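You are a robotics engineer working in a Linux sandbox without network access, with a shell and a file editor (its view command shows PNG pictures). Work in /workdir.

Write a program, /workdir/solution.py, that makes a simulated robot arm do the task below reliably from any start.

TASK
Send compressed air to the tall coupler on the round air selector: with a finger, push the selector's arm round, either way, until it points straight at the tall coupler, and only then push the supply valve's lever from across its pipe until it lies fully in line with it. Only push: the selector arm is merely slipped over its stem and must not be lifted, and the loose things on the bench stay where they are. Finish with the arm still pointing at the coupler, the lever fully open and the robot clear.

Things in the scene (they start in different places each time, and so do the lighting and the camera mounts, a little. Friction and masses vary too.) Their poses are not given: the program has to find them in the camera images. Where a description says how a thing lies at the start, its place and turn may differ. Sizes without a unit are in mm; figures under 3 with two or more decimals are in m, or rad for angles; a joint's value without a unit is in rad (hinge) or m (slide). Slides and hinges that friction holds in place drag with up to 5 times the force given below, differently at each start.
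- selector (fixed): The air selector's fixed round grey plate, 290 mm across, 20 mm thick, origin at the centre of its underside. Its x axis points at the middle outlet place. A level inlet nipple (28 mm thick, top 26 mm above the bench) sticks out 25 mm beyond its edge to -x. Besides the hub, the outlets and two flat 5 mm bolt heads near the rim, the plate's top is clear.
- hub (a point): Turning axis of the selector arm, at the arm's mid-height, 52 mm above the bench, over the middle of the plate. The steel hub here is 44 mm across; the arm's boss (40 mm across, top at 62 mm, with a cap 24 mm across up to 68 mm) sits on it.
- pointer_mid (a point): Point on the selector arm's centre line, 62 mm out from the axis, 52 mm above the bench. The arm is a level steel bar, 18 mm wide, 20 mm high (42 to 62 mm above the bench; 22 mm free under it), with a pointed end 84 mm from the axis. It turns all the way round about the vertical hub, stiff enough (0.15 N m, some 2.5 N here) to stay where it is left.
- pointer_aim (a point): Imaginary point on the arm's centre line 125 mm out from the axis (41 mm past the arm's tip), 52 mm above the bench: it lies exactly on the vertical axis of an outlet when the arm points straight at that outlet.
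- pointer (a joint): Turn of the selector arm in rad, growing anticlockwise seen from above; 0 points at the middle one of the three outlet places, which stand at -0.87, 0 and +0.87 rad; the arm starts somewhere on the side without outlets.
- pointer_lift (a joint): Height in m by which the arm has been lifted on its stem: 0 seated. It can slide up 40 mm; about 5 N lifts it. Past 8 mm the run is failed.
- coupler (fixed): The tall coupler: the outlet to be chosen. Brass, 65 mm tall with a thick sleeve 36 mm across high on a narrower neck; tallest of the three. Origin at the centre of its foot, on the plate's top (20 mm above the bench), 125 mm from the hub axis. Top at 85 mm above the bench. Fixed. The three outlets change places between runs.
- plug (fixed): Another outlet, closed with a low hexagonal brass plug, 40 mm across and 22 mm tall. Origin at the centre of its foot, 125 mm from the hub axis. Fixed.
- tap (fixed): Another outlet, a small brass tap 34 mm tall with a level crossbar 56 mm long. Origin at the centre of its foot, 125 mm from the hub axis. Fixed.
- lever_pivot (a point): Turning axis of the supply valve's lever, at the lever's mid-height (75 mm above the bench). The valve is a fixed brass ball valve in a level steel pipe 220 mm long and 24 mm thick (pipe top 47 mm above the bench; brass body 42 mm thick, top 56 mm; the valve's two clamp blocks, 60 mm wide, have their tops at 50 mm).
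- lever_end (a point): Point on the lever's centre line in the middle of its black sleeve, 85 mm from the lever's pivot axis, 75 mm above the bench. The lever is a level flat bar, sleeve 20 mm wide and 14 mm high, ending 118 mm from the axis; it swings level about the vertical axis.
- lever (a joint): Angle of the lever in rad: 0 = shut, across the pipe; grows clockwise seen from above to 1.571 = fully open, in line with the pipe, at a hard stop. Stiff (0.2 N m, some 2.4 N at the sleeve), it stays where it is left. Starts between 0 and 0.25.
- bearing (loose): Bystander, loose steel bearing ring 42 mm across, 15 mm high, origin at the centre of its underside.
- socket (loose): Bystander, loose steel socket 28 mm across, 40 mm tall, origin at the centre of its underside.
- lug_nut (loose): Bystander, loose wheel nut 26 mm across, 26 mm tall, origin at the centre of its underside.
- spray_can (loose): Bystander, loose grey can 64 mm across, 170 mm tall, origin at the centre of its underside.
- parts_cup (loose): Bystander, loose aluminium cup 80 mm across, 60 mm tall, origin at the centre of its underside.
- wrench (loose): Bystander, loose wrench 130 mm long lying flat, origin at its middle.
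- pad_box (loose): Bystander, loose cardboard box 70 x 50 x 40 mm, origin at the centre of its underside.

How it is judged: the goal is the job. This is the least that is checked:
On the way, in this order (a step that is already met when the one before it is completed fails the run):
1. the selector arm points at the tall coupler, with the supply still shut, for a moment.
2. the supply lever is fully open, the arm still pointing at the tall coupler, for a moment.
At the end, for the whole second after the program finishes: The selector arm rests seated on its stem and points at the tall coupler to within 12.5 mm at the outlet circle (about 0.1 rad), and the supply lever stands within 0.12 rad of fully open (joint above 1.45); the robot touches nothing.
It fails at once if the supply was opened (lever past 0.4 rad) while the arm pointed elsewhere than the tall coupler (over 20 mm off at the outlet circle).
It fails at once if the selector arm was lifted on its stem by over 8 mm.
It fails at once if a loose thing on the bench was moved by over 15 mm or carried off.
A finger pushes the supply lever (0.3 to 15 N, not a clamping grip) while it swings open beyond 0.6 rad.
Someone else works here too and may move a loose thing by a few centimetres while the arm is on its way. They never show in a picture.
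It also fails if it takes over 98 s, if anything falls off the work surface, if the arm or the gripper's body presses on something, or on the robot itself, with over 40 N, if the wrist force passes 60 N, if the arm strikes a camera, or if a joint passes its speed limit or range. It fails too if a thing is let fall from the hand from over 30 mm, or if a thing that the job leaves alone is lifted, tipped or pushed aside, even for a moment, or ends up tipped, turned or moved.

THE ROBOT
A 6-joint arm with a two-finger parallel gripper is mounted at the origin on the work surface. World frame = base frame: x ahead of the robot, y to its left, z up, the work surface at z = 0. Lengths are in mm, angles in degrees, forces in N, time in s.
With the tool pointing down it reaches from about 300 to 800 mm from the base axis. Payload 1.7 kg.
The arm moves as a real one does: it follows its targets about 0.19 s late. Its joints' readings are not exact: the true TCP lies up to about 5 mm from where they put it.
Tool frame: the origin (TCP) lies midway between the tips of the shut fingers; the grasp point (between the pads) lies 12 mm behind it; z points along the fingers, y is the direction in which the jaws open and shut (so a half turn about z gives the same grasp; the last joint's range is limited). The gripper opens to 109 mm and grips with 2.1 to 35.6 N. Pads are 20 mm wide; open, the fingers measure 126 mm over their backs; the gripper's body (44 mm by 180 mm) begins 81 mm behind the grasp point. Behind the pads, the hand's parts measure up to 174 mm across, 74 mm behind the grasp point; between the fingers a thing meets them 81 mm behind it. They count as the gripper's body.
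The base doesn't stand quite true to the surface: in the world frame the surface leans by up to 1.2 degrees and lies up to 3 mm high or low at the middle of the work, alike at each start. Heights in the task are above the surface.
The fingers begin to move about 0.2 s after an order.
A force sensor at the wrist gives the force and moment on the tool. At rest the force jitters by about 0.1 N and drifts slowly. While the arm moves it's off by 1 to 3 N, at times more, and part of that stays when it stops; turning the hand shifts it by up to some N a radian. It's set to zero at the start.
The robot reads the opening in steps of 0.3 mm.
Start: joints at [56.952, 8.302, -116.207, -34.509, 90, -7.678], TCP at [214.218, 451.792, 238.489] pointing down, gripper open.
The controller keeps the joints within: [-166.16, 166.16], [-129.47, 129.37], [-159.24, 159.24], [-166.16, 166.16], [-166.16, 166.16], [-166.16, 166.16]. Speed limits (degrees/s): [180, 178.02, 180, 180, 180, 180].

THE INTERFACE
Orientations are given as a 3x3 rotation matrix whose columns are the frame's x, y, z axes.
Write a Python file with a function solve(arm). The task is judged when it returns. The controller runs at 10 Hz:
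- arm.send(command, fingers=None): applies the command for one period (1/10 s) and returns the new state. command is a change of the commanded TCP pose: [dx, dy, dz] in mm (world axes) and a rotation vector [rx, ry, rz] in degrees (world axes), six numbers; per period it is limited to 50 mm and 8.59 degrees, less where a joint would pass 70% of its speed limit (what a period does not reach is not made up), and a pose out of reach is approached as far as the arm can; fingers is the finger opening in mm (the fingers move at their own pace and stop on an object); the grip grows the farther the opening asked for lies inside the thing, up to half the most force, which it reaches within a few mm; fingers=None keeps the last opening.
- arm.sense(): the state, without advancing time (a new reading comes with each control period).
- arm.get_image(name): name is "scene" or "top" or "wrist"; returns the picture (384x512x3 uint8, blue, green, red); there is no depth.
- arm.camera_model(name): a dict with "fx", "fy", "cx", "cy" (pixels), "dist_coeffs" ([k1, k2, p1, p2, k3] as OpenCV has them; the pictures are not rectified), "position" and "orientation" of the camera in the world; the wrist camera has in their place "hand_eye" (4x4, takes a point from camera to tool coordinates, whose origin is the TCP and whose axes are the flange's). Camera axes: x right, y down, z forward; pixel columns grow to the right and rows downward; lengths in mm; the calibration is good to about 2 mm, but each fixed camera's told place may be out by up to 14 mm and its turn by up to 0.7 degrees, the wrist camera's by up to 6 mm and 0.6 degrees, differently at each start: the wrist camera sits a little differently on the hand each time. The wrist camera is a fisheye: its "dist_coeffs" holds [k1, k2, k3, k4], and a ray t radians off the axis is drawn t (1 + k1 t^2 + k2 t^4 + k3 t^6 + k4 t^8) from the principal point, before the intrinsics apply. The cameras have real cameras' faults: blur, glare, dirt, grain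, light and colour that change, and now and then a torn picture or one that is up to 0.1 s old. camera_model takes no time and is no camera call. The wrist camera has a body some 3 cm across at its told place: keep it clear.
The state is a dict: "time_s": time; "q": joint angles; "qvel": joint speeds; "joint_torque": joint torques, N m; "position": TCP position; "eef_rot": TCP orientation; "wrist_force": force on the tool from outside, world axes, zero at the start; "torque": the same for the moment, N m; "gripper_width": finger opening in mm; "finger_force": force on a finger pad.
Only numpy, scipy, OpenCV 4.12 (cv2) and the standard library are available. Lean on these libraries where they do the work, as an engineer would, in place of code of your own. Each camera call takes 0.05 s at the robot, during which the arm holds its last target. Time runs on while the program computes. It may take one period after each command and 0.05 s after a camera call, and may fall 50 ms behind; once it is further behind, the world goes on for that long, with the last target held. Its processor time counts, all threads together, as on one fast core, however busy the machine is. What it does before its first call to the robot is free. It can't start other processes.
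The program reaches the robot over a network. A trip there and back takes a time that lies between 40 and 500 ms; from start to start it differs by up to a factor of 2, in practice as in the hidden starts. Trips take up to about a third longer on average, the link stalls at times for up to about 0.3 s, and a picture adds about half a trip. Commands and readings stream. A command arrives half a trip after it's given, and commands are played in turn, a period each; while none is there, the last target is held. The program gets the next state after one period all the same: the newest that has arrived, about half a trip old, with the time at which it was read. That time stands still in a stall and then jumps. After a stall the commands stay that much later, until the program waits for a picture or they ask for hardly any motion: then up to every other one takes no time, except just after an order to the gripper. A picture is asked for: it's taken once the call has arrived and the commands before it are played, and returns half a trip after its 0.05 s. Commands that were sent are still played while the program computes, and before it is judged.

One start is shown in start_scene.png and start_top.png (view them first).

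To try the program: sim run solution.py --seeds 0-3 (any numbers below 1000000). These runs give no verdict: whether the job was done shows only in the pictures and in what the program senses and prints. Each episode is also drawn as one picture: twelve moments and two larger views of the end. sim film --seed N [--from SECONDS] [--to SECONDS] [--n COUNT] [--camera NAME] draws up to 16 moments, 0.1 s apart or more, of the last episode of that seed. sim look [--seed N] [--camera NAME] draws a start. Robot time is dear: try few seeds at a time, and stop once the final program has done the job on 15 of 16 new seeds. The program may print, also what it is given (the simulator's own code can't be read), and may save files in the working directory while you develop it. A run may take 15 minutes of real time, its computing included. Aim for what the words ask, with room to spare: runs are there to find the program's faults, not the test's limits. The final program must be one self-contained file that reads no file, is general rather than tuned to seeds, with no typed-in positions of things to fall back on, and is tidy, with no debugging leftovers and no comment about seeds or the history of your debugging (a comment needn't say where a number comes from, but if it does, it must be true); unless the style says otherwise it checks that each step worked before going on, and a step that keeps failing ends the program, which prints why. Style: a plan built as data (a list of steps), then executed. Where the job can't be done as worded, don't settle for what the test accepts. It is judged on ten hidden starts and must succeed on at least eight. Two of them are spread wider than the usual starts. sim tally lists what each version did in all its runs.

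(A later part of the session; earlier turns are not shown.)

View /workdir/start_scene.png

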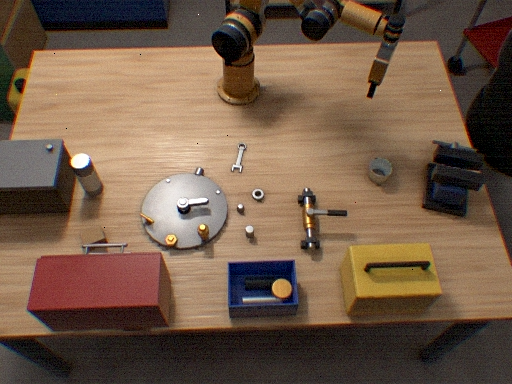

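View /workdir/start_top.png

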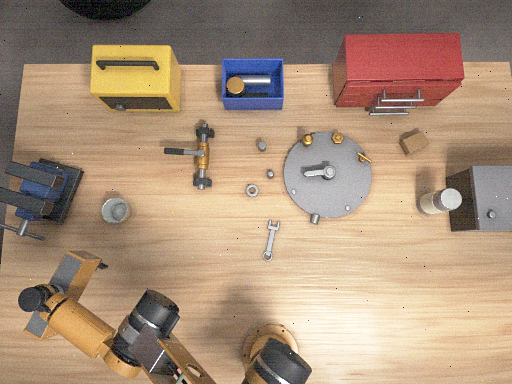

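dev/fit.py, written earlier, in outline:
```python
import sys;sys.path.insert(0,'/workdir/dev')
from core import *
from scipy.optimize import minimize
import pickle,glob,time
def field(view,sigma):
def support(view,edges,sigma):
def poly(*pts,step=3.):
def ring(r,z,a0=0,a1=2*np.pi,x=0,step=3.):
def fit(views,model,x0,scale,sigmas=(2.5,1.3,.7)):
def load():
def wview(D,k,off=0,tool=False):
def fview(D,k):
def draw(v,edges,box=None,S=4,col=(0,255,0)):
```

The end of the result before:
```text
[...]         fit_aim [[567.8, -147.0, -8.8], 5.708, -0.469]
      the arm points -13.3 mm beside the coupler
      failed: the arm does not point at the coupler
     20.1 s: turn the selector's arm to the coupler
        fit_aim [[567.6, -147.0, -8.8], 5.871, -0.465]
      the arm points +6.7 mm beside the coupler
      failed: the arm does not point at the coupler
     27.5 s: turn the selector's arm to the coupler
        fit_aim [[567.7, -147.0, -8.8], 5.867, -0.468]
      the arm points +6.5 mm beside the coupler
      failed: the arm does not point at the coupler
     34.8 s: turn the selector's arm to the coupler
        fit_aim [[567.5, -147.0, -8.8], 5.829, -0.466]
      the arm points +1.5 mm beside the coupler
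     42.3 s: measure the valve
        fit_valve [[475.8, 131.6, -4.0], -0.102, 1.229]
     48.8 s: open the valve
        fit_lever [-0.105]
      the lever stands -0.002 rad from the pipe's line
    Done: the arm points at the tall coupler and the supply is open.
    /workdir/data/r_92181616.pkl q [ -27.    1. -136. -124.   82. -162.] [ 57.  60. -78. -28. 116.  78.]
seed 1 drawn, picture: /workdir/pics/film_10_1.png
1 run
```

```bash
cd /workdir; cat > dev/show.py <<'E'
import sys;sys.path.insert(0,'/workdir');sys.path.insert(0,'/workdir/dev')
import pickle,numpy as np,cv2,solution as S
from fit import draw
log,fits,top=pickle.load(open(sys.argv[1],'rb'))
np.set_printoptions(suppress=True,precision=1,linewidth=200)
if len(sys.argv)>2:
  t0,t1=map(float,sys.argv[2:4]);p=np.array([213.97,451.4,237.65])
  for n,c,s in log:
    p=p+c[:3]
    if t0<s['time_s']<t1: print(n[:6],f"{s['time_s']:.2f}",p,s['position'],s['wrist_force'],f"{np.linalg.norm(s['wrist_force']):.1f} ff {s['finger_force']:.1f} w {s['gripper_width']:.1f} q6 {s['q'][5]:.0f}")
ims=[]
for n,a,r in fits:
    if r is None: continue
    if n=='fit_aim': ims.append(draw(S.View(*a[0]),S.join(S.placed(S.POINTER,r[0],r[1]),S.COUPLER+r[0]+125*S.along(r[2])),S=3))
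    if n=='fit_lever': ims.append(draw(S.View(*a[0]),S.placed(S.LEVER,a[1],r),S=3))
while len(ims)%3: ims.append(ims[0]*0)
cv2.imwrite('pics/a.png',np.vstack([np.hstack(ims[i:i+3]) for i in range(0,len(ims),3)]))
E
python3 dev/show.py data/r_92181616.pkl 11 33 | cut -c1-130; python3 dev/show.py data/r_92181616.pkl 52 61
```

View /workdir/pics/a.png

View /workdir/pics/film_10_1.png

```text
settle 11.05 [ 499.6 -136.9   67.2] [ 500.6 -137.1   71.2] [-2.1 -0.4  0.1] 2.1 ff 0.0 w 0.5 q6 -42
settle 11.15 [ 499.6 -136.9   67.2] [ 500.7 -137.    70.4] [-1.9 -0.4 -0.2] 2.0 ff 0.0 w 0.5 q6 -42
settle 11.25 [ 499.6 -136.9   67.2] [ 500.4 -136.9   69.7] [-1.9 -0.5  0.1] 2.0 ff 0.0 w 0.5 q6 -42
follow 11.35 [ 499.6 -136.9   66.1] [ 500.2 -136.8   69. ] [-1.8 -0.4 -0.1] 1.9 ff 0.0 w 0.5 q6 -42
follow 11.45 [ 499.6 -136.9   63.9] [ 500.  -136.8   68.6] [-1.9 -0.6 -0. ] 2.0 ff 0.0 w 0.5 q6 -42
follow 11.55 [ 499.6 -136.9   60.6] [ 500.  -136.8   68.1] [-1.9 -0.6  0.2] 2.0 ff 0.0 w 0.5 q6 -42
follow 11.65 [ 499.6 -136.9   56.3] [ 500.1 -136.7   67. ] [-2.  -0.7  0.1] 2.1 ff 0.0 w 0.5 q6 -42
follow 11.75 [ 499.6 -136.9   51.9] [ 500.  -136.7   64.7] [-1.9 -0.6  0.2] 2.0 ff 0.0 w 0.5 q6 -42
follow 11.85 [ 499.6 -136.9   47.5] [ 500.  -136.7   61.4] [-2.3 -0.7  0.5] 2.4 ff 0.0 w 0.5 q6 -42
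follow 11.95 [ 499.6 -136.9   43.1] [ 499.8 -136.6   57.2] [-1.8 -0.7  0.3] 2.0 ff 0.0 w 0.5 q6 -42
follow 12.05 [ 499.6 -136.9   38.8] [ 499.8 -136.6   52.9] [-1.7 -0.6  0. ] 1.9 ff 0.0 w 0.5 q6 -42
follow 12.15 [ 499.6 -136.9   35.5] [ 499.8 -136.6   48.5] [-2.  -0.4 -0.1] 2.0 ff 0.0 w 0.5 q6 -42
follow 12.25 [ 499.6 -136.9   33.3] [ 499.8 -136.6   44.3] [-2.  -0.2  0.1] 2.1 ff 0.0 w 0.5 q6 -42
follow 12.35 [ 499.6 -136.9   32.2] [ 499.6 -136.5   40.1] [-1.7 -0.6 -0.1] 1.9 ff 0.0 w 0.5 q6 -42
follow 12.45 [ 500.  -138.    32.2] [ 499.5 -136.5   36.8] [-2.  -0.5  0.2] 2.1 ff 0.0 w 0.5 q6 -42
follow 12.55 [ 500.7 -140.    32.2] [ 499.4 -136.4   34.5] [-1.9 -0.4  0.3] 2.0 ff 0.0 w 0.5 q6 -42
follow 12.65 [ 501.8 -143.1   32.2] [ 499.2 -136.4   33.2] [-2.  -0.3  0.4] 2.0 ff 0.0 w 0.5 q6 -42
follow 12.75 [ 503.3 -147.3   32.2] [ 498.8 -136.7   32.4] [-2.4 -0.4  0.2] 2.5 ff 0.0 w 0.5 q6 -43
follow 12.85 [ 504.4 -151.5   32.2] [ 500.1 -139.    32.9] [-2.  -0.2  0. ] 2.0 ff 0.0 w 0.5 q6 -43
follow 12.95 [ 504.9 -155.8   32.2] [ 502.8 -143.    34.2] [-1.8 -0.3  0.8] 1.9 ff 0.0 w 0.5 q6 -43
follow 13.05 [ 505.8 -160.1   32.2] [ 503.9 -146.8   33.8] [-2.2 -0.3  0.2] 2.2 ff 0.0 w 0.5 q6 -44
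follow 13.15 [ 506.9 -164.3   32.2] [ 504.7 -150.6   33.5] [-8.1  7.3  5.4] 12.1 ff 4.7 w 0.5 q6 -46
follow 13.25 [ 508.3 -168.5   32.2] [ 504.9 -153.6   33.1] [-8.5  7.8  8.4] 14.3 ff 4.9 w 0.5 q6 -49
follow 13.35 [ 509.9 -172.5   32.2] [ 505.6 -157.7   33.1] [-9.4  6.6  8.1] 14.0 ff 5.0 w 0.5 q6 -53
follow 13.45 [ 511.9 -176.5   32.2] [ 506.6 -162.    33. ] [-9.8  5.8  8.1] 14.0 ff 5.0 w 0.5 q6 -57
follow 13.55 [ 514.1 -180.3   32.2] [ 507.9 -166.3   33. ] [-9.9  6.   8.3] 14.2 ff 5.0 w 0.5 q6 -61
follow 13.65 [ 516.5 -183.9   32.2] [ 509.4 -170.5   32.9] [-9.5  5.3  7.5] 13.2 ff 5.0 w 0.5 q6 -66
follow 13.75 [ 519.2 -187.3   32.2] [ 511.3 -174.5   32.9] [-9.4  4.7  7.8] 13.1 ff 5.0 w 0.5 q6 -70
follow 13.85 [ 522.2 -190.6   32.2] [ 513.4 -178.4   32.8] [-9.6  4.7  6.7] 12.6 ff 5.0 w 0.5 q6 -74
follow 13.95 [ 525.3 -193.6   32.2] [ 515.8 -182.2   32.8] [-10.2   4.3   7.1] 13.1 ff 5.0 w 0.5 q6 -78
follow 14.05 [ 528.7 -196.5   32.2] [ 518.4 -185.7   32.8] [-9.6  3.3  7.4] 12.6 ff 4.9 w 0.5 q6 -82
follow 14.15 [ 532.2 -199.1   32.2] [ 521.2 -189.1   32.8] [-9.1  3.4  7. ] 12.0 ff 4.9 w 0.5 q6 -86
follow 14.25 [ 535.9 -201.4   32.2] [ 524.3 -192.3   32.8] [-9.5  2.9  7.4] 12.4 ff 4.9 w 0.5 q6 -90
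follow 14.35 [ 539.7 -203.5   32.2] [ 527.6 -195.2   32.8] [-9.4  3.   6.7] 11.9 ff 4.9 w 0.5 q6 -94
follow 14.45 [ 543.7 -205.4   32.2] [ 531.1 -198.    32.8] [-9.7  3.7  6. ] 12.0 ff 4.8 w 0.5 q6 -98
follow 14.55 [ 547.8 -206.9   32.2] [ 534.7 -200.4   32.8] [-9.2  3.3  6. ] 11.5 ff 4.8 w 0.5 q6 -102
follow 14.65 [ 552.  -208.2   32.2] [ 538.5 -202.6   32.8] [-8.8  2.6  6.2] 11.1 ff 4.8 w 0.5 q6 -106
follow 14.75 [ 556.2 -209.2   32.2] [ 542.4 -204.6   32.8] [-8.2  3.9  5.7] 10.7 ff 4.7 w 0.5 q6 -110
follow 14.85 [ 560.6 -209.9   32.2] [ 546.2 -206.4   32.6] [-7.8  7.   6.1] 12.1 ff 4.5 w 0.5 q6 -114
follow 14.95 [ 564.9 -210.3   32.2] [ 549.8 -208.3   32.2] [-8.1  6.7  4.2] 11.3 ff 4.4 w 0.5 q6 -118
follow 15.05 [ 569.3 -210.4   32.2] [ 553.4 -210.    31.8] [-8.   7.   4.1] 11.4 ff 4.3 w 0.5 q6 -121
follow 15.15 [ 573.7 -210.2   32.2] [ 557.6 -211.    31.8] [-8.3  6.2  4. ] 11.1 ff 4.3 w 0.5 q6 -125
follow 15.25 [ 578.  -209.7   32.2] [ 562.  -211.6   31.8] [-8.6  6.2  4. ] 11.3 ff 4.3 w 0.5 q6 -129
follow 15.35 [ 582.3 -208.9   32.2] [ 566.3 -211.9   31.9] [-8.4  5.4  4.5] 10.9 ff 4.3 w 0.5 q6 -133
follow 15.45 [ 586.6 -207.8   32.2] [ 570.7 -211.9   31.9] [-9.3  5.1  4.6] 11.5 ff 4.3 w 0.5 q6 -136
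follow 15.55 [ 590.8 -206.5   32.2] [ 575.  -211.7   32. ] [-9.5  5.1  4.7] 11.8 ff 4.3 w 0.5 q6 -140
follow 15.65 [ 594.8 -204.8   32.2] [ 579.3 -211.2   32. ] [-9.7  4.7  4.5] 11.7 ff 4.3 w 0.5 q6 -144
follow 15.75 [ 598.8 -202.9   32.2] [ 583.6 -210.4   32.1] [-9.7  4.8  4.2] 11.6 ff 4.3 w 0.5 q6 -147
follow 15.85 [ 602.6 -200.9   32.2] [ 587.7 -209.3   32.1] [-9.9  3.9  5.2] 11.8 ff 4.3 w 0.5 q6 -151
follow 15.95 [ 606.4 -198.6   32.2] [ 591.8 -208.    32.2] [-9.8  3.2  5.2] 11.5 ff 4.2 w 0.5 q6 -154
follow 16.05 [ 610.  -196.1   32.2] [ 595.7 -206.4   32.2] [-9.9  2.2  3.9] 10.9 ff 4.3 w 0.5 q6 -157
follow 16.15 [ 612.5 -194.    32.2] [ 599.4 -204.7   32. ] [-10.5   2.1   4.1] 11.4 ff 4.5 w 0.5 q6 -159
follow 16.25 [ 614.2 -192.6   32.2] [ 602.8 -202.8   31.9] [-12.4   1.3   4.9] 13.3 ff 5.5 w 0.5 q6 -159
follow 16.35 [ 615.  -191.8   32.2] [ 606.  -200.7   31.8] [-12.2   0.    4.2] 12.9 ff 5.4 w 0.5 q6 -160
settle 16.69 [ 615.  -191.8   32.2] [ 611.3 -196.7   31.6] [-11.1  -1.    3.3] 11.6 ff 5.1 w 0.5 q6 -160
settle 16.79 [ 615.  -191.8   32.2] [ 611.6 -196.5   31.6] [-11.4  -0.8   3.2] 11.9 ff 5.1 w 0.5 q6 -160
follow 16.89 [ 614.6 -192.6   32.2] [ 611.6 -196.4   31.6] [-11.3  -0.7   3.2] 11.8 ff 5.1 w 0.5 q6 -160
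follow 16.99 [ 613.8 -194.2   32.2] [ 611.6 -196.4   31.6] [-11.4  -0.8   3.1] 11.9 ff 5.0 w 0.5 q6 -160
follow 17.09 [ 612.6 -196.5   32.2] [ 611.6 -196.4   31.6] [-11.4  -0.8   3.1] 11.8 ff 5.0 w 0.5 q6 -160
follow 17.19 [ 611.  -199.6   32.2] [ 611.7 -196.4   31.6] [-11.1  -0.6   3. ] 11.5 ff 5.0 w 0.5 q6 -160
follow 17.29 [ 609.9 -202.    32.2] [ 611.6 -196.5   31.6] [-10.3  -0.    2.8] 10.6 ff 4.4 w 0.5 q6 -160
follow 17.39 [ 609.1 -203.6   32.2] [ 611.7 -197.1   31.7] [ 0.7  2.9 -0.3] 3.0 ff 0.2 w 0.5 q6 -160
follow 17.49 [ 608.7 -204.3   32.2] [ 611.1 -198.9   31.7] [ 1.2  3.1 -0. ] 3.3 ff 0.0 w 0.5 q6 -161
follow 17.59 [ 608.7 -204.3   38.4] [ 610.4 -201.1   31.7] [ 1.   3.3 -0.1] 3.5 ff 0.0 w 0.5 q6 -161
follow 17.69 [ 608.7 -204.3   50.8] [ 610.  -202.8   31.9] [1.3 3.4 0.2] 3.6 ff 0.0 w 0.5 q6 -161
follow 17.79 [ 608.7 -204.3   69.4] [ 609.4 -203.6   33.1] [ 1.   3.3 -0.9] 3.5 ff 0.0 w 0.5 q6 -161
follow 17.89 [ 608.7 -204.3   94.2] [ 609.6 -204.1   40.1] [ 1.4  3.5 -0.1] 3.8 ff 0.0 w 0.5 q6 -161
follow 17.99 [ 608.7 -204.3  119. ] [ 609.2 -204.    52.5] [ 1.1  3.1 -0.5] 3.4 ff 0.0 w 0.5 q6 -161
follow 18.09 [ 608.7 -204.3  137.6] [ 608.2 -203.5   69.7] [ 1.8  2.7 -0.2] 3.3 ff 0.0 w 0.5 q6 -161
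follow 18.19 [ 608.7 -204.3  150. ] [ 607.4 -203.2   91. ] [1.5 3.4 0.4] 3.7 ff 0.0 w 0.5 q6 -161
follow 18.29 [ 608.7 -204.3  156.2] [ 608.3 -203.6  114.5] [1.3 3.3 0. ] 3.5 ff 0.0 w 0.5 q6 -161
follow 18.39 [ 614.  -208.5  156.2] [ 608.7 -203.7  133.7] [1.8 3.  0.3] 3.5 ff 0.0 w 0.5 q6 -161
follow 18.49 [ 624.6 -216.7  156.2] [ 608.7 -203.7  146.8] [0.4 3.5 0.8] 3.6 ff 0.0 w 0.5 q6 -161
follow 18.59 [ 635.2 -225.   156.2] [ 610.4 -204.9  153.9] [0.7 3.6 0.1] 3.7 ff 0.0 w 0.5 q6 -161
follow 18.69 [ 645.9 -233.3  156.2] [ 616.4 -209.4  159.2] [1.  3.  0.8] 3.3 ff 0.0 w 0.5 q6 -161
follow 18.79 [ 651.2 -237.4  156.2] [ 625.1 -216.2  160.9] [0.5 3.6 0.6] 3.7 ff 0.0 w 0.5 q6 -161
settle 19.12 [ 651.2 -237.4  156.2] [ 649.  -235.4  158.7] [ 0.9  2.6 -0.3] 2.8 ff 0.0 w 0.5 q6 -162
settle 19.23 [ 651.2 -237.4  156.2] [ 650.4 -236.3  158.3] [1.1 3.  0. ] 3.2 ff 0.0 w 0.5 q6 -162
settle 19.32 [ 651.2 -237.4  156.2] [ 651.  -236.6  158.2] [1. 3. 0.] 3.2 ff 0.0 w 0.5 q6 -162
settle 19.43 [ 651.2 -237.4  156.2] [ 651.3 -236.8  157.9] [1.2 3.1 0. ] 3.3 ff 0.0 w 0.5 q6 -162
follow 20.28 [ 646.  -234.2  156.2] [ 651.3 -237.3  157. ] [ 0.9  3.1 -0. ] 3.2 ff 0.0 w 0.5 q6 -162
follow 20.38 [ 635.6 -227.9  156.2] [ 651.4 -237.2  157.1] [1.1 3.1 0.1] 3.3 ff 0.0 w 0.5 q6 -162
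follow 20.48 [ 620.  -218.4  156.2] [ 650.4 -236.7  156. ] [1.8 2.7 0.1] 3.2 ff 0.0 w 0.5 q6 -162
follow 20.58 [ 602.5 -207.7  152.4] [ 643.5 -233.4  152.5] [ 1.1  2.3 -0.4] 2.6 ff 0.0 w 0.5 q6 -162
follow 20.68 [ 602.5 -207.7  128.1] [ 633.1 -228.4  152.5] [1.1 2.7 0.4] 3.0 ff 0.0 w 0.5 q6 -162
follow 20.78 [ 602.5 -207.7  103.7] [ 619.6 -221.2  152.5] [0.8 2.8 0.6] 3.0 ff 0.0 w 0.5 q6 -162
follow 20.88 [ 602.5 -207.7   85.5] [ 609.9 -215.1  147.3] [0.2 2.5 0.8] 2.6 ff 0.0 w 0.5 q6 -161
follow 20.98 [ 602.5 -207.7   73.3] [ 606.3 -212.7  133.2] [1.  3.  0.7] 3.2 ff 0.0 w 0.5 q6 -161
follow 21.08 [ 602.5 -207.7   67.2] [ 604.1 -211.5  111.8] [ 0.6  2.6 -0.4] 2.7 ff 0.0 w 0.5 q6 -161
settle 21.43 [ 602.5 -207.7   67.2] [ 602.1 -209.3   71. ] [ 1.1  3.1 -0.1] 3.3 ff 0.0 w 0.5 q6 -161
settle 21.52 [ 602.5 -207.7   67.2] [ 602.8 -208.5   70.1] [0.9 3.2 0.1] 3.3 ff 0.0 w 0.5 q6 -161
settle 21.62 [ 602.5 -207.7   67.2] [ 603.1 -208.1   69.9] [0.9 3.1 0.2] 3.3 ff 0.0 w 0.5 q6 -161
settle 21.73 [ 602.5 -207.7   67.2] [ 603.1 -207.7   69.3] [0.9 2.9 0.4] 3.0 ff 0.0 w 0.5 q6 -161
follow 21.82 [ 602.5 -207.7   66.1] [ 602.9 -207.5   68.8] [1.1 3.2 0.3] 3.4 ff 0.0 w 0.5 q6 -161
follow 21.93 [ 602.5 -207.7   63.9] [ 602.8 -207.4   68.4] [1. 3. 0.] 3.2 ff 0.0 w 0.5 q6 -161
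follow 22.02 [ 602.5 -207.7   60.6] [ 602.9 -207.4   68. ] [0.9 3.1 0.2] 3.2 ff 0.0 w 0.5 q6 -161
follow 22.12 [ 602.5 -207.7   56.3] [ 602.9 -207.4   66.9] [1.1 3.2 0. ] 3.4 ff 0.0 w 0.5 q6 -161
follow 22.23 [ 602.5 -207.7   51.9] [ 602.9 -207.4   64.7] [1.3 3.  0.2] 3.3 ff 0.0 w 0.5 q6 -161
follow 22.32 [ 602.5 -207.7   47.5] [ 602.8 -207.3   61.4] [ 1.1  3.1 -0. ] 3.3 ff 0.0 w 0.5 q6 -161
follow 22.43 [ 602.5 -207.7   43.1] [ 602.7 -207.3   57.2] [ 1.2  2.9 -0. ] 3.2 ff 0.0 w 0.5 q6 -161
follow 22.52 [ 602.5 -207.7   38.8] [ 602.7 -207.3   52.9] [0.9 2.9 0.3] 3.1 ff 0.0 w 0.5 q6 -161
follow 22.62 [ 602.5 -207.7   35.5] [ 602.7 -207.3   48.5] [0.8 3.  0.3] 3.1 ff 0.0 w 0.5 q6 -161
follow 22.73 [ 602.5 -207.7   33.3] [ 602.7 -207.3   44.3] [1.3 2.8 0.2] 3.1 ff 0.0 w 0.5 q6 -161
follow 22.82 [ 602.5 -207.7   32.2] [ 602.6 -207.2   40.1] [1.2 3.1 0.2] 3.3 ff 0.0 w 0.5 q6 -161
follow 22.93 [ 603.1 -206.8   32.2] [ 602.5 -207.2   36.8] [1.2 3.2 0.2] 3.5 ff 0.0 w 0.5 q6 -161
follow 23.02 [ 604.3 -204.9   32.2] [ 602.4 -207.1   34.5] [1.  3.2 0.1] 3.3 ff 0.0 w 0.5 q6 -161
follow 23.12 [ 606.1 -202.1   32.2] [ 602.4 -206.9   33.3] [ 0.8  3.1 -0.1] 3.2 ff 0.0 w 0.5 q6 -161
follow 23.23 [ 608.5 -198.4   32.2] [ 602.6 -205.7   32.6] [1.2 3.  0.1] 3.2 ff 0.0 w 0.5 q6 -161
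follow 23.32 [ 611.3 -195.    32.2] [ 603.1 -203.7   32.1] [0.7 3.  0.1] 3.1 ff 0.0 w 0.5 q6 -161
follow 23.43 [ 614.7 -192.1   32.2] [ 605.6 -201.1   32.5] [ 1.   3.2 -0.1] 3.4 ff 0.0 w 0.5 q6 -160
follow 23.52 [ 617.1 -189.7   32.2] [ 609.3 -198.4   33.7] [ 1.1  3.  -0.2] 3.2 ff 0.0 w 0.5 q6 -160
follow 23.62 [ 618.6 -188.1   32.2] [ 611.6 -196.4   33.8] [-7.9 -2.9  5.3] 9.9 ff 4.9 w 0.5 q6 -160
follow 23.73 [ 619.4 -187.2   32.2] [ 613.5 -194.8   33.5] [-10.7  -2.7   6. ] 12.6 ff 5.4 w 0.5 q6 -160
settle 24.06 [ 619.4 -187.2   32.2] [ 618.  -189.9   33.1] [-9.7 -3.   4.6] 11.2 ff 5.1 w 0.5 q6 -160
settle 24.16 [ 619.4 -187.2   32.2] [ 618.2 -189.7   33.1] [-9.9 -3.1  4.8] 11.4 ff 5.0 w 0.5 q6 -160
follow 24.26 [ 619.  -188.1   32.2] [ 618.3 -189.6   33.1] [-9.9 -3.   4.8] 11.4 ff 5.0 w 0.5 q6 -160
follow 24.36 [ 618.4 -189.7   32.2] [ 618.3 -189.6   33.1] [-9.9 -3.   4.8] 11.4 ff 5.0 w 0.5 q6 -160
follow 24.46 [ 617.5 -192.2   32.2] [ 618.3 -189.6   33.1] [-10.   -2.9   4.9] 11.5 ff 5.0 w 0.5 q6 -160
follow 24.56 [ 616.3 -195.4   32.2] [ 618.3 -189.6   33.1] [-10.   -2.9   4.8] 11.5 ff 5.0 w 0.5 q6 -160
follow 24.66 [ 615.4 -197.9   32.2] [ 618.3 -189.6   33.1] [-8.9 -2.3  4. ] 10.0 ff 4.5 w 0.5 q6 -160
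follow 24.76 [ 614.7 -199.5   32.2] [ 618.3 -190.1   33.1] [-0.3  2.6 -0.1] 2.6 ff 0.6 w 0.5 q6 -160
follow 24.86 [ 614.4 -200.3   32.2] [ 617.8 -191.9   33.1] [1.2 3.2 0.2] 3.4 ff 0.0 w 0.5 q6 -160
follow 24.96 [ 614.4 -200.3   38.4] [ 616.8 -195.1   33.1] [ 1.3  3.2 -0.2] 3.4 ff 0.0 w 0.5 q6 -161
follow 25.05 [ 614.4 -200.3   50.8] [ 616.  -197.6   33.1] [0.9 3.1 0.1] 3.2 ff 0.0 w 0.5 q6 -161
follow 25.16 [ 614.4 -200.3   69.4] [ 614.7 -198.9   32.6] [ 1.2  3.2 -0.5] 3.5 ff 0.0 w 0.5 q6 -161
follow 25.26 [ 614.4 -200.3   94.2] [ 613.8 -199.1   37.2] [ 1.2  3.1 -0.7] 3.4 ff 0.0 w 0.5 q6 -161
follow 25.36 [ 614.4 -200.3  119. ] [ 614.1 -199.5   50.4] [ 1.1  3.3 -0.7] 3.6 ff 0.0 w 0.5 q6 -161
follow 25.46 [ 614.4 -200.3  137.6] [ 613.5 -199.3   68.4] [ 0.8  3.  -0.6] 3.2 ff 0.0 w 0.5 q6 -161
follow 25.56 [ 614.4 -200.3  150. ] [ 613.9 -199.4   91. ] [ 1.2  3.  -0.6] 3.3 ff 0.0 w 0.5 q6 -161
follow 25.66 [ 614.4 -200.3  156.2] [ 614.7 -199.8  114.4] [1.2 3.  0.1] 3.2 ff 0.0 w 0.5 q6 -161
follow 25.76 [ 619.  -205.   156.2] [ 615.1 -200.   133.6] [0.8 3.2 0. ] 3.3 ff 0.0 w 0.5 q6 -161
follow 25.85 [ 628.2 -214.3  156.2] [ 615.  -199.9  145.9] [1.4 3.4 0.7] 3.7 ff 0.0 w 0.5 q6 -161
follow 25.96 [ 637.3 -223.6  156.2] [ 616.4 -201.2  153.8] [0.9 3.4 0.7] 3.6 ff 0.0 w 0.5 q6 -161
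follow 26.06 [ 646.5 -232.9  156.2] [ 621.4 -206.1  158.8] [1.8 3.3 0.5] 3.8 ff 0.0 w 0.5 q6 -161
follow 26.16 [ 651.1 -237.5  156.2] [ 629.  -213.8  160.7] [0.9 3.  0. ] 3.1 ff 0.0 w 0.5 q6 -161
settle 26.49 [ 651.1 -237.5  156.2] [ 649.4 -235.5  158.6] [ 1.1  3.  -0.3] 3.2 ff 0.0 w 0.5 q6 -162
settle 26.59 [ 651.1 -237.5  156.2] [ 650.5 -236.5  158.2] [ 0.9  3.3 -0.2] 3.4 ff 0.0 w 0.5 q6 -162
settle 26.69 [ 651.1 -237.5  156.2] [ 651.  -236.7  158.1] [0.8 3.1 0.2] 3.2 ff 0.0 w 0.5 q6 -162
settle 26.79 [ 651.1 -237.5  156.2] [ 651.2 -236.9  157.8] [1.  3.2 0.2] 3.3 ff 0.0 w 0.5 q6 -162
follow 27.64 [ 650.3 -230.9  156.2] [ 651.4 -237.1  157.1] [ 1.   3.1 -0.1] 3.3 ff 0.0 w 0.5 q6 -162
follow 27.74 [ 648.7 -217.5  156.2] [ 651.4 -237.1  157. ] [1.  3.  0.2] 3.2 ff 0.0 w 0.5 q6 -162
follow 27.84 [ 646.3 -197.5  156.2] [ 651.3 -236.9  156.9] [1.1 2.4 0.9] 2.8 ff 0.0 w 0.5 q6 -162
follow 27.94 [ 643.1 -170.8  156.2] [ 648.7 -230.1  153.4] [ 1.   2.2 -0.2] 2.4 ff 0.0 w 0.5 q6 -161
follow 28.04 [ 639.9 -144.1  156.2] [ 647.3 -215.6  153.3] [ 1.4  2.7 -0.2] 3.0 ff 0.0 w 0.5 q6 -160
follow 28.14 [ 639.3 -139.1  134.4] [ 645.7 -195.3  154.8] [1.6 3.3 0.6] 3.7 ff 0.0 w 0.5 q6 -159
follow 28.24 [ 639.3 -139.1  107.5] [ 643.4 -172.2  155.5] [1.3 3.4 0.5] 3.7 ff 0.0 w 0.5 q6 -157
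follow 28.34 [ 639.3 -139.1   87.4] [ 642.5 -153.3  151.8] [ 1.5  3.9 -0.2] 4.1 ff 0.0 w 0.5 q6 -156
follow 28.44 [ 639.3 -139.1   73.9] [ 642.7 -144.3  139.5] [1.  3.4 0.7] 3.6 ff 0.0 w 0.5 q6 -155
follow 28.54 [ 639.3 -139.1   67.2] [ 641.6 -140.9  117.3] [1.7 2.3 0.6] 2.9 ff 0.0 w 0.5 q6 -155
settle 28.88 [ 639.3 -139.1   67.2] [ 639.6 -139.    72.5] [ 1.   3.2 -0. ] 3.4 ff 0.0 w 0.5 q6 -155
settle 28.98 [ 639.3 -139.1   67.2] [ 640.  -139.    70.9] [1.1 3.3 0.1] 3.5 ff 0.0 w 0.5 q6 -155
settle 29.07 [ 639.3 -139.1   67.2] [ 640.1 -139.    70.3] [1.1 3.2 0.1] 3.4 ff 0.0 w 0.5 q6 -155
settle 29.18 [ 639.3 -139.1   67.2] [ 640.  -138.9   69.6] [0.9 3.3 0.2] 3.4 ff 0.0 w 0.5 q6 -155
follow 29.27 [ 639.3 -139.1   66.1] [ 639.8 -138.8   68.9] [1.  3.3 0.1] 3.4 ff 0.0 w 0.5 q6 -155
follow 29.38 [ 639.3 -139.1   63.9] [ 639.7 -138.7   68.5] [0.9 3.4 0.2] 3.5 ff 0.0 w 0.5 q6 -155
follow 29.48 [ 639.3 -139.1   60.6] [ 639.7 -138.7   68.1] [0.9 3.3 0.1] 3.4 ff 0.0 w 0.5 q6 -155
follow 29.57 [ 639.3 -139.1   56.3] [ 639.7 -138.7   66.9] [1.3 3.2 0.2] 3.5 ff 0.0 w 0.5 q6 -155
follow 29.68 [ 639.3 -139.1   51.9] [ 639.7 -138.7   64.7] [1.3 3.2 0. ] 3.4 ff 0.0 w 0.5 q6 -155
follow 29.77 [ 639.3 -139.1   47.5] [ 639.7 -138.7   61.4] [0.5 3.2 0.2] 3.3 ff 0.0 w 0.5 q6 -155
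follow 29.88 [ 639.3 -139.1   43.1] [ 639.5 -138.7   57.2] [1.  3.2 0.2] 3.4 ff 0.0 w 0.5 q6 -155
follow 29.98 [ 639.3 -139.1   38.8] [ 639.5 -138.6   52.9] [1.1 3.4 0.1] 3.5 ff 0.0 w 0.5 q6 -155
follow 30.07 [ 639.3 -139.1   35.5] [ 639.5 -138.7   48.5] [1.3 3.  0.3] 3.3 ff 0.0 w 0.5 q6 -155
follow 30.18 [ 639.3 -139.1   33.3] [ 639.5 -138.7   44.3] [0.8 3.4 0. ] 3.5 ff 0.0 w 0.5 q6 -155
follow 30.27 [ 639.3 -139.1   32.2] [ 639.4 -138.6   40.1] [1.1 3.2 0. ] 3.4 ff 0.0 w 0.5 q6 -155
follow 30.38 [ 638.9 -140.1   32.2] [ 639.3 -138.6   36.8] [1.3 3.3 0.1] 3.5 ff 0.0 w 0.5 q6 -155
follow 30.48 [ 638.  -142.1   32.2] [ 639.2 -138.6   34.5] [1.4 3.3 0.2] 3.6 ff 0.0 w 0.5 q6 -155
follow 30.57 [ 636.6 -145.2   32.2] [ 639.3 -138.6   33.5] [ 1.3  3.2 -0.1] 3.5 ff 0.0 w 0.5 q6 -155
follow 30.68 [ 634.8 -149.3   32.2] [ 639.5 -138.7   33.6] [1.2 3.3 0.2] 3.5 ff 0.0 w 0.5 q6 -155
follow 30.77 [ 633.6 -152.4   32.2] [ 638.8 -139.6   33.2] [0.6 3.5 0.1] 3.6 ff 0.0 w 0.5 q6 -155
follow 30.88 [ 633.3 -154.6   32.2] [ 637.1 -143.    32.4] [0.9 3.2 0. ] 3.3 ff 0.0 w 0.5 q6 -155
follow 30.98 [ 633.1 -155.7   32.2] [ 635.2 -147.2   31.8] [ 1.2  2.9 -0.2] 3.2 ff 0.0 w 0.5 q6 -156
settle 31.32 [ 633.1 -155.7   32.2] [ 633.4 -152.7   31.4] [1.8 9.9 1. ] 10.1 ff 3.2 w 0.5 q6 -156
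settle 31.42 [ 633.1 -155.7   32.2] [ 633.4 -152.7   31.4] [ 2.  10.2  1. ] 10.4 ff 3.3 w 0.5 q6 -156
follow 31.52 [ 633.5 -154.9   32.2] [ 633.4 -152.7   31.4] [ 1.8 10.1  1.2] 10.4 ff 3.4 w 0.5 q6 -156
follow 31.62 [ 634.3 -153.3   32.2] [ 633.4 -152.7   31.4] [ 1.8 10.3  0.9] 10.4 ff 3.4 w 0.5 q6 -156
follow 31.72 [ 635.5 -151.    32.2] [ 633.4 -152.7   31.4] [ 1.8 10.1  0.9] 10.3 ff 3.4 w 0.5 q6 -156
follow 31.82 [ 637.1 -147.8   32.2] [ 633.4 -152.7   31.4] [ 1.7 10.2  1.1] 10.4 ff 3.4 w 0.5 q6 -156
follow 31.92 [ 638.2 -145.5   32.2] [ 633.4 -152.7   31.4] [1.9 9.5 0.9] 9.7 ff 3.1 w 0.5 q6 -156
follow 32.02 [ 639.  -143.9   32.2] [ 633.5 -152.1   31.4] [ 0.7  2.9 -0.1] 3.0 ff 0.0 w 0.5 q6 -156
follow 32.12 [ 639.4 -143.1   32.2] [ 635.6 -150.    32.6] [ 1.   3.  -0.4] 3.2 ff 0.0 w 0.5 q6 -156
follow 32.22 [ 639.4 -143.1   38.4] [ 638.3 -147.3   34.2] [0.7 2.9 0.3] 3.0 ff 0.0 w 0.5 q6 -155
follow 32.31 [ 639.4 -143.1   50.8] [ 639.3 -145.1   34.5] [1.  3.2 0.2] 3.4 ff 0.0 w 0.5 q6 -155
follow 32.42 [ 639.4 -143.1   69.4] [ 638.8 -143.4   33.8] [ 0.9  3.4 -0.4] 3.5 ff 0.0 w 0.5 q6 -155
follow 32.52 [ 639.4 -143.1   94.2] [ 637.7 -142.5   37.1] [ 1.2  3.1 -0.9] 3.4 ff 0.0 w 0.5 q6 -155
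follow 32.62 [ 639.4 -143.1  119. ] [ 638.2 -142.5   49.9] [ 0.9  3.1 -0.9] 3.3 ff 0.0 w 0.5 q6 -155
follow 32.72 [ 639.4 -143.1  137.6] [ 639.1 -142.7   69.2] [ 0.9  2.7 -0.1] 2.9 ff 0.0 w 0.5 q6 -155
follow 32.82 [ 639.4 -143.1  150. ] [ 639.8 -142.9   92.1] [ 1.2  3.5 -0.3] 3.7 ff 0.0 w 0.5 q6 -155
follow 32.92 [ 639.4 -143.1  156.2] [ 640.5 -143.2  115.5] [1.3 3.2 1.3] 3.7 ff 0.0 w 0.5 q6 -155
follow 52.02 [475.2 229.5  67. ] [472.2 230.8  69.4] [-3.2 -1.3 -1.4] 3.7 ff 0.0 w 0.5 q6 6
follow 52.12 [478.4 228.3  67. ] [472.5 230.8  68.3] [-3.1 -1.2 -1.7] 3.7 ff 0.0 w 0.5 q6 6
follow 52.22 [482.6 226.8  67. ] [473.8 231.1  68.7] [-3.1 -1.  -1.5] 3.6 ff 0.0 w 0.5 q6 6
follow 52.32 [486.9 225.7  67. ] [476.3 230.7  69.5] [-3.  -0.9 -1.3] 3.4 ff 0.0 w 0.5 q6 5
follow 52.42 [491.4 225.1  67. ] [478.8 229.3  67.7] [-3.  -0.8 -1.5] 3.5 ff 0.0 w 0.5 q6 5
follow 52.52 [495.8 224.2  67. ] [482.6 227.8  67.7] [-3.  -1.1 -1.6] 3.6 ff 0.0 w 0.5 q6 5
follow 52.62 [500.2 223.2  67. ] [486.6 227.1  68.5] [-9.2 -0.9  3.3] 9.8 ff 3.1 w 0.5 q6 7
follow 52.72 [504.5 221.9  67. ] [490.7 226.1  68.6] [-8.5  6.2  1.3] 10.6 ff 3.6 w 0.5 q6 9
follow 52.82 [508.7 220.4  67. ] [495.5 225.   68.6] [-7.2  7.4  1.7] 10.5 ff 3.6 w 0.5 q6 12
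follow 52.92 [512.9 218.8  67. ] [500.  223.8  68.6] [-7.5  7.   2.6] 10.6 ff 3.6 w 0.5 q6 15
follow 53.02 [517.  216.9  67. ] [504.4 222.5  68.6] [-7.7  6.7  2.9] 10.6 ff 3.5 w 0.5 q6 18
follow 53.12 [521.  214.9  67. ] [508.7 221.   68.6] [-7.6  6.3  2.5] 10.2 ff 3.5 w 0.5 q6 21
follow 53.22 [524.9 212.6  67. ] [513.  219.2  68.6] [-7.5  5.6  3.1] 9.9 ff 3.5 w 0.5 q6 24
follow 53.32 [528.7 210.2  67. ] [517.2 217.3  68.6] [-8.2  5.1  3.5] 10.3 ff 3.4 w 0.5 q6 26
follow 53.42 [532.4 207.6  67. ] [521.2 215.2  68.6] [-8.5  5.2  3.9] 10.7 ff 3.4 w 0.5 q6 29
follow 53.52 [535.9 204.8  67. ] [525.2 212.9  68.6] [-8.8  5.2  3.3] 10.7 ff 3.3 w 0.5 q6 32
follow 53.62 [539.3 201.9  67. ] [529.  210.4  68.6] [-8.7  4.4  3.4] 10.3 ff 3.3 w 0.5 q6 35
follow 53.72 [542.6 198.8  67. ] [532.7 207.8  68.6] [-8.7  4.9  3.7] 10.6 ff 3.2 w 0.5 q6 37
follow 53.82 [545.7 195.5  67. ] [536.3 205.   68.6] [-9.3  4.7  3.5] 11.0 ff 3.2 w 0.5 q6 40
follow 53.92 [548.7 192.1  67. ] [539.7 202.   68.5] [-9.7  4.1  4.2] 11.3 ff 3.1 w 0.5 q6 43
follow 54.02 [551.5 188.6  67. ] [543.  198.9  68.5] [-10.1   4.7   3.9] 11.8 ff 3.1 w 0.5 q6 45
follow 54.12 [554.1 185.   67. ] [546.1 195.7  68.4] [-10.1   3.9   3.7] 11.4 ff 3.1 w 0.5 q6 48
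follow 54.22 [556.5 181.2  67. ] [549.  192.3  68.4] [-10.3   5.4   4.1] 12.3 ff 3.1 w 0.5 q6 50
follow 54.32 [558.8 177.3  67. ] [551.8 188.8  68.3] [-10.    5.1   3.9] 11.9 ff 3.0 w 0.5 q6 53
follow 54.42 [560.9 173.3  67. ] [554.4 185.2  68.3] [-9.7  5.1  3.9] 11.6 ff 3.0 w 0.5 q6 56
follow 54.52 [562.7 169.2  67. ] [556.9 181.4  68.3] [-10.3   5.9   2.4] 12.1 ff 3.0 w 0.5 q6 58
follow 54.62 [564.4 165.   67. ] [559.1 177.6  68.4] [-9.4  6.4 -1. ] 11.4 ff 3.1 w 0.5 q6 60
follow 54.72 [565.9 160.8  67. ] [561.1 173.7  68.6] [-8.1  7.1 -5. ] 11.9 ff 3.2 w 0.5 q6 63
follow 54.81 [567.2 156.5  67. ] [562.8 170.1  68.5] [-7.8  7.6 -3.7] 11.5 ff 3.1 w 0.5 q6 65
follow 54.92 [568.  153.2  67. ] [564.7 165.6  68.4] [-8.2  7.4 -2.3] 11.3 ff 3.1 w 0.5 q6 68
follow 55.02 [568.5 151.   67. ] [566.3 161.3  68.2] [-8.5  8.   1.2] 11.7 ff 3.0 w 0.5 q6 70
follow 55.12 [568.8 149.9  67. ] [567.6 157.4  67.9] [-8.2  8.   3.3] 12.0 ff 3.0 w 0.5 q6 73
settle 55.45 [568.8 149.9  67. ] [569.4 150.5  67.4] [-6.9  8.4  3.3] 11.4 ff 2.9 w 0.5 q6 76
settle 55.55 [568.8 149.9  67. ] [569.5 150.1  67.4] [-6.8  8.5  3.6] 11.5 ff 2.9 w 0.5 q6 77
settle 55.65 [568.8 149.9  67. ] [569.6 149.9  67.4] [-6.9  8.5  3.6] 11.5 ff 2.9 w 0.5 q6 77
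creep 55.75 [568.7 149.5  67. ] [569.6 149.9  67.4] [-7.   8.5  3.6] 11.6 ff 2.9 w 0.5 q6 77
creep 55.85 [568.7 149.1  67. ] [569.6 149.8  67.4] [-7.1  8.5  3.6] 11.7 ff 2.9 w 0.5 q6 77
creep 55.95 [568.7 148.7  67. ] [569.6 149.8  67.4] [-6.9  8.4  3.6] 11.5 ff 2.9 w 0.5 q6 77
creep 56.05 [568.7 148.3  67. ] [569.6 149.8  67.4] [-7.   8.4  3.7] 11.5 ff 2.9 w 0.5 q6 77
creep 56.15 [568.7 147.9  67. ] [569.6 149.8  67.4] [-7.1  8.4  3.6] 11.6 ff 2.9 w 0.5 q6 77
creep 56.25 [568.6 147.5  67. ] [569.6 149.8  67.4] [-7.   8.5  3.5] 11.5 ff 2.9 w 0.5 q6 77
creep 56.35 [568.6 147.1  67. ] [569.6 149.8  67.4] [-7.   8.6  3.7] 11.7 ff 2.9 w 0.5 q6 77
creep 56.45 [568.6 146.7  67. ] [569.6 149.8  67.4] [-6.9  8.5  3.6] 11.5 ff 2.9 w 0.5 q6 77
creep 56.55 [568.6 146.3  67. ] [569.6 149.8  67.4] [-7.1  8.4  3.5] 11.5 ff 2.9 w 0.5 q6 77
creep 56.65 [568.6 145.9  67. ] [569.6 149.7  67.4] [-7.5  8.5  3.5] 11.9 ff 2.9 w 0.5 q6 77
creep 56.75 [568.5 145.5  67. ] [569.7 149.4  67.3] [-8.1  8.5  3.2] 12.2 ff 2.8 w 0.5 q6 77
creep 56.85 [568.5 145.1  67. ] [569.8 149.   67.3] [-8.7  8.6  2.4] 12.5 ff 2.8 w 0.5 q6 77
creep 56.95 [568.5 144.7  67. ] [569.9 148.7  67.3] [-9.1  8.5  2.3] 12.7 ff 2.8 w 0.5 q6 77
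creep 57.05 [568.5 144.3  67. ] [570.  148.3  67.2] [-9.3  8.3  1.6] 12.6 ff 2.8 w 0.5 q6 77
creep 57.15 [568.5 143.9  67. ] [570.1 147.9  67.2] [-9.5  8.5  1.1] 12.8 ff 2.8 w 0.5 q6 76
creep 57.25 [568.4 143.5  67. ] [570.1 147.5  67.1] [-8.6  8.7  2.3] 12.4 ff 2.9 w 0.5 q6 76
creep 57.35 [568.4 143.1  67. ] [570.1 147.1  67.1] [-8.4  8.7  2.8] 12.4 ff 2.9 w 0.5 q6 76
creep 57.45 [568.4 142.7  67. ] [570.1 146.7  67. ] [-8.1  8.6  3.4] 12.3 ff 2.9 w 0.5 q6 76
creep 57.55 [568.4 142.3  67. ] [570.2 146.3  67. ] [-7.6  8.8  3.6] 12.2 ff 3.0 w 0.5 q6 76
creep 57.65 [568.4 141.9  67. ] [570.2 145.9  67. ] [-7.3  8.8  2.8] 11.8 ff 3.0 w 0.5 q6 76
creep 57.75 [568.4 141.5  67. ] [570.2 145.5  67. ] [-6.6  8.9  2.4] 11.3 ff 3.0 w 0.5 q6 76
creep 57.85 [568.3 141.1  67. ] [570.2 145.1  67. ] [-6.3  8.9  2.3] 11.1 ff 3.1 w 0.5 q6 76
creep 57.95 [568.3 140.7  67. ] [570.1 144.7  67. ] [-6.1  8.9  1.7] 10.9 ff 3.1 w 0.5 q6 76
creep 58.05 [568.3 140.3  67. ] [570.1 144.3  67. ] [-5.7  8.9  1.5] 10.7 ff 3.1 w 0.5 q6 76
creep 58.15 [568.3 139.9  67. ] [570.1 143.9  67. ] [-5.5  8.9  1.4] 10.5 ff 3.1 w 0.5 q6 76
follow 58.25 [568.3 140.9  67. ] [570.1 143.5  67. ] [-5.2  9.   1. ] 10.4 ff 3.1 w 0.5 q6 76
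follow 58.35 [568.4 142.9  67. ] [570.1 143.3  67.1] [-4.8 10.1  0.7] 11.2 ff 3.7 w 0.5 q6 76
follow 58.45 [568.6 145.9  67. ] [570.1 143.3  67.1] [-4.7 10.2  0.6] 11.3 ff 3.8 w 0.5 q6 76
follow 58.55 [568.8 149.9  67. ] [570.1 143.3  67.1] [-4.7 10.2  0.6] 11.3 ff 3.8 w 0.5 q6 76
follow 58.65 [568.9 153.9  67. ] [570.  143.4  67.1] [-3.   6.9 -0. ] 7.5 ff 2.4 w 0.5 q6 76
follow 58.75 [569.1 157.9  67. ] [569.5 144.3  67. ] [-4.8  2.3 -1. ] 5.5 ff 0.0 w 0.5 q6 76
follow 58.85 [569.3 160.9  67. ] [568.7 148.   65.9] [-4.8  2.3 -1.7] 5.6 ff 0.0 w 0.5 q6 77
follow 58.95 [569.4 162.9  67. ] [569.  152.8  66.5] [-5.   2.7 -1.4] 5.9 ff 0.0 w 0.5 q6 77
follow 59.05 [569.4 163.9  67. ] [569.3 157.1  67.2] [-5.1  2.4 -1.6] 5.9 ff 0.0 w 0.5 q6 78
follow 59.15 [569.4 163.9  73.4] [569.4 160.4  67.6] [-4.9  2.7 -1.5] 5.7 ff 0.0 w 0.5 q6 78
follow 59.25 [569.4 163.9  86.3] [569.5 162.6  67.7] [-5.1  2.8 -1.5] 6.0 ff 0.0 w 0.5 q6 78
follow 59.34 [569.4 163.9 105.7] [569.7 163.6  68.9] [-5.3  2.5 -1.9] 6.2 ff 0.0 w 0.5 q6 78
follow 59.45 [569.4 163.9 131.5] [571.1 164.3  76.5] [-4.9  2.4 -2. ] 5.8 ff 0.0 w 0.5 q6 78
follow 59.55 [569.4 163.9 157.3] [571.2 164.4  88.8] [-4.8  2.6 -2.1] 5.9 ff 0.0 w 0.5 q6 78
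follow 59.65 [569.4 163.9 176.6] [571.5 164.5 107.3] [-5.1  3.  -1.8] 6.2 ff 0.0 w 0.5 q6 78
follow 59.75 [569.4 163.9 189.5] [572.1 164.7 131.1] [-4.9  2.6 -1.7] 5.8 ff 0.0 w 0.5 q6 78
follow 59.85 [569.4 163.9 196. ] [572.7 164.8 156. ] [-5.5  2.4 -1.1] 6.1 ff 0.0 w 0.5 q6 78
follow 59.95 [565.9 163.6 196. ] [572.7 164.9 176.4] [-4.8  2.1 -1.3] 5.4 ff 0.0 w 0.5 q6 78
follow 60.04 [559.  163.1 196. ] [572.5 164.8 189.5] [-5.3  2.3 -1. ] 5.8 ff 0.0 w 0.5 q6 78
follow 60.15 [548.5 162.3 196. ] [570.9 164.5 197.1] [-5.1  2.6 -1.2] 5.8 ff 0.0 w 0.5 q6 78
follow 60.25 [534.5 161.2 196. ] [566.1 164.  196.8] [-5.   2.4 -1. ] 5.7 ff 0.0 w 0.5 q6 76
follow 60.35 [520.6 160.2 196. ] [558.8 163.6 195.8] [-4.1  2.6 -1.7] 5.2 ff 0.0 w 0.5 q6 73
follow 60.45 [506.6 159.1 196. ] [548.8 163.4 195.8] [-5.4  0.6 -1.7] 5.7 ff 0.0 w 0.5 q6 69
follow 60.55 [492.7 158.  196. ] [536.5 163.  196.5] [-5.3  1.6 -1.2] 5.6 ff 0.0 w 0.5 q6 64
follow 60.65 [478.7 157.  196. ] [523.1 162.7 197.2] [-4.8  2.2 -1. ] 5.4 ff 0.0 w 0.5 q6 58
follow 60.75 [464.8 155.9 196. ] [509.3 162.  197.5] [-5.3  2.  -0.2] 5.6 ff 0.0 w 0.5 q6 52
follow 60.85 [450.8 154.8 196. ] [495.5 160.9 197.6] [-4.6  0.2  0.3] 4.7 ff 0.0 w 0.5 q6 46
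follow 60.95 [436.8 153.8 196. ] [481.6 159.8 197.6] [-4.2  0.8 -0.7] 4.3 ff 0.0 w 0.5 q6 40
```

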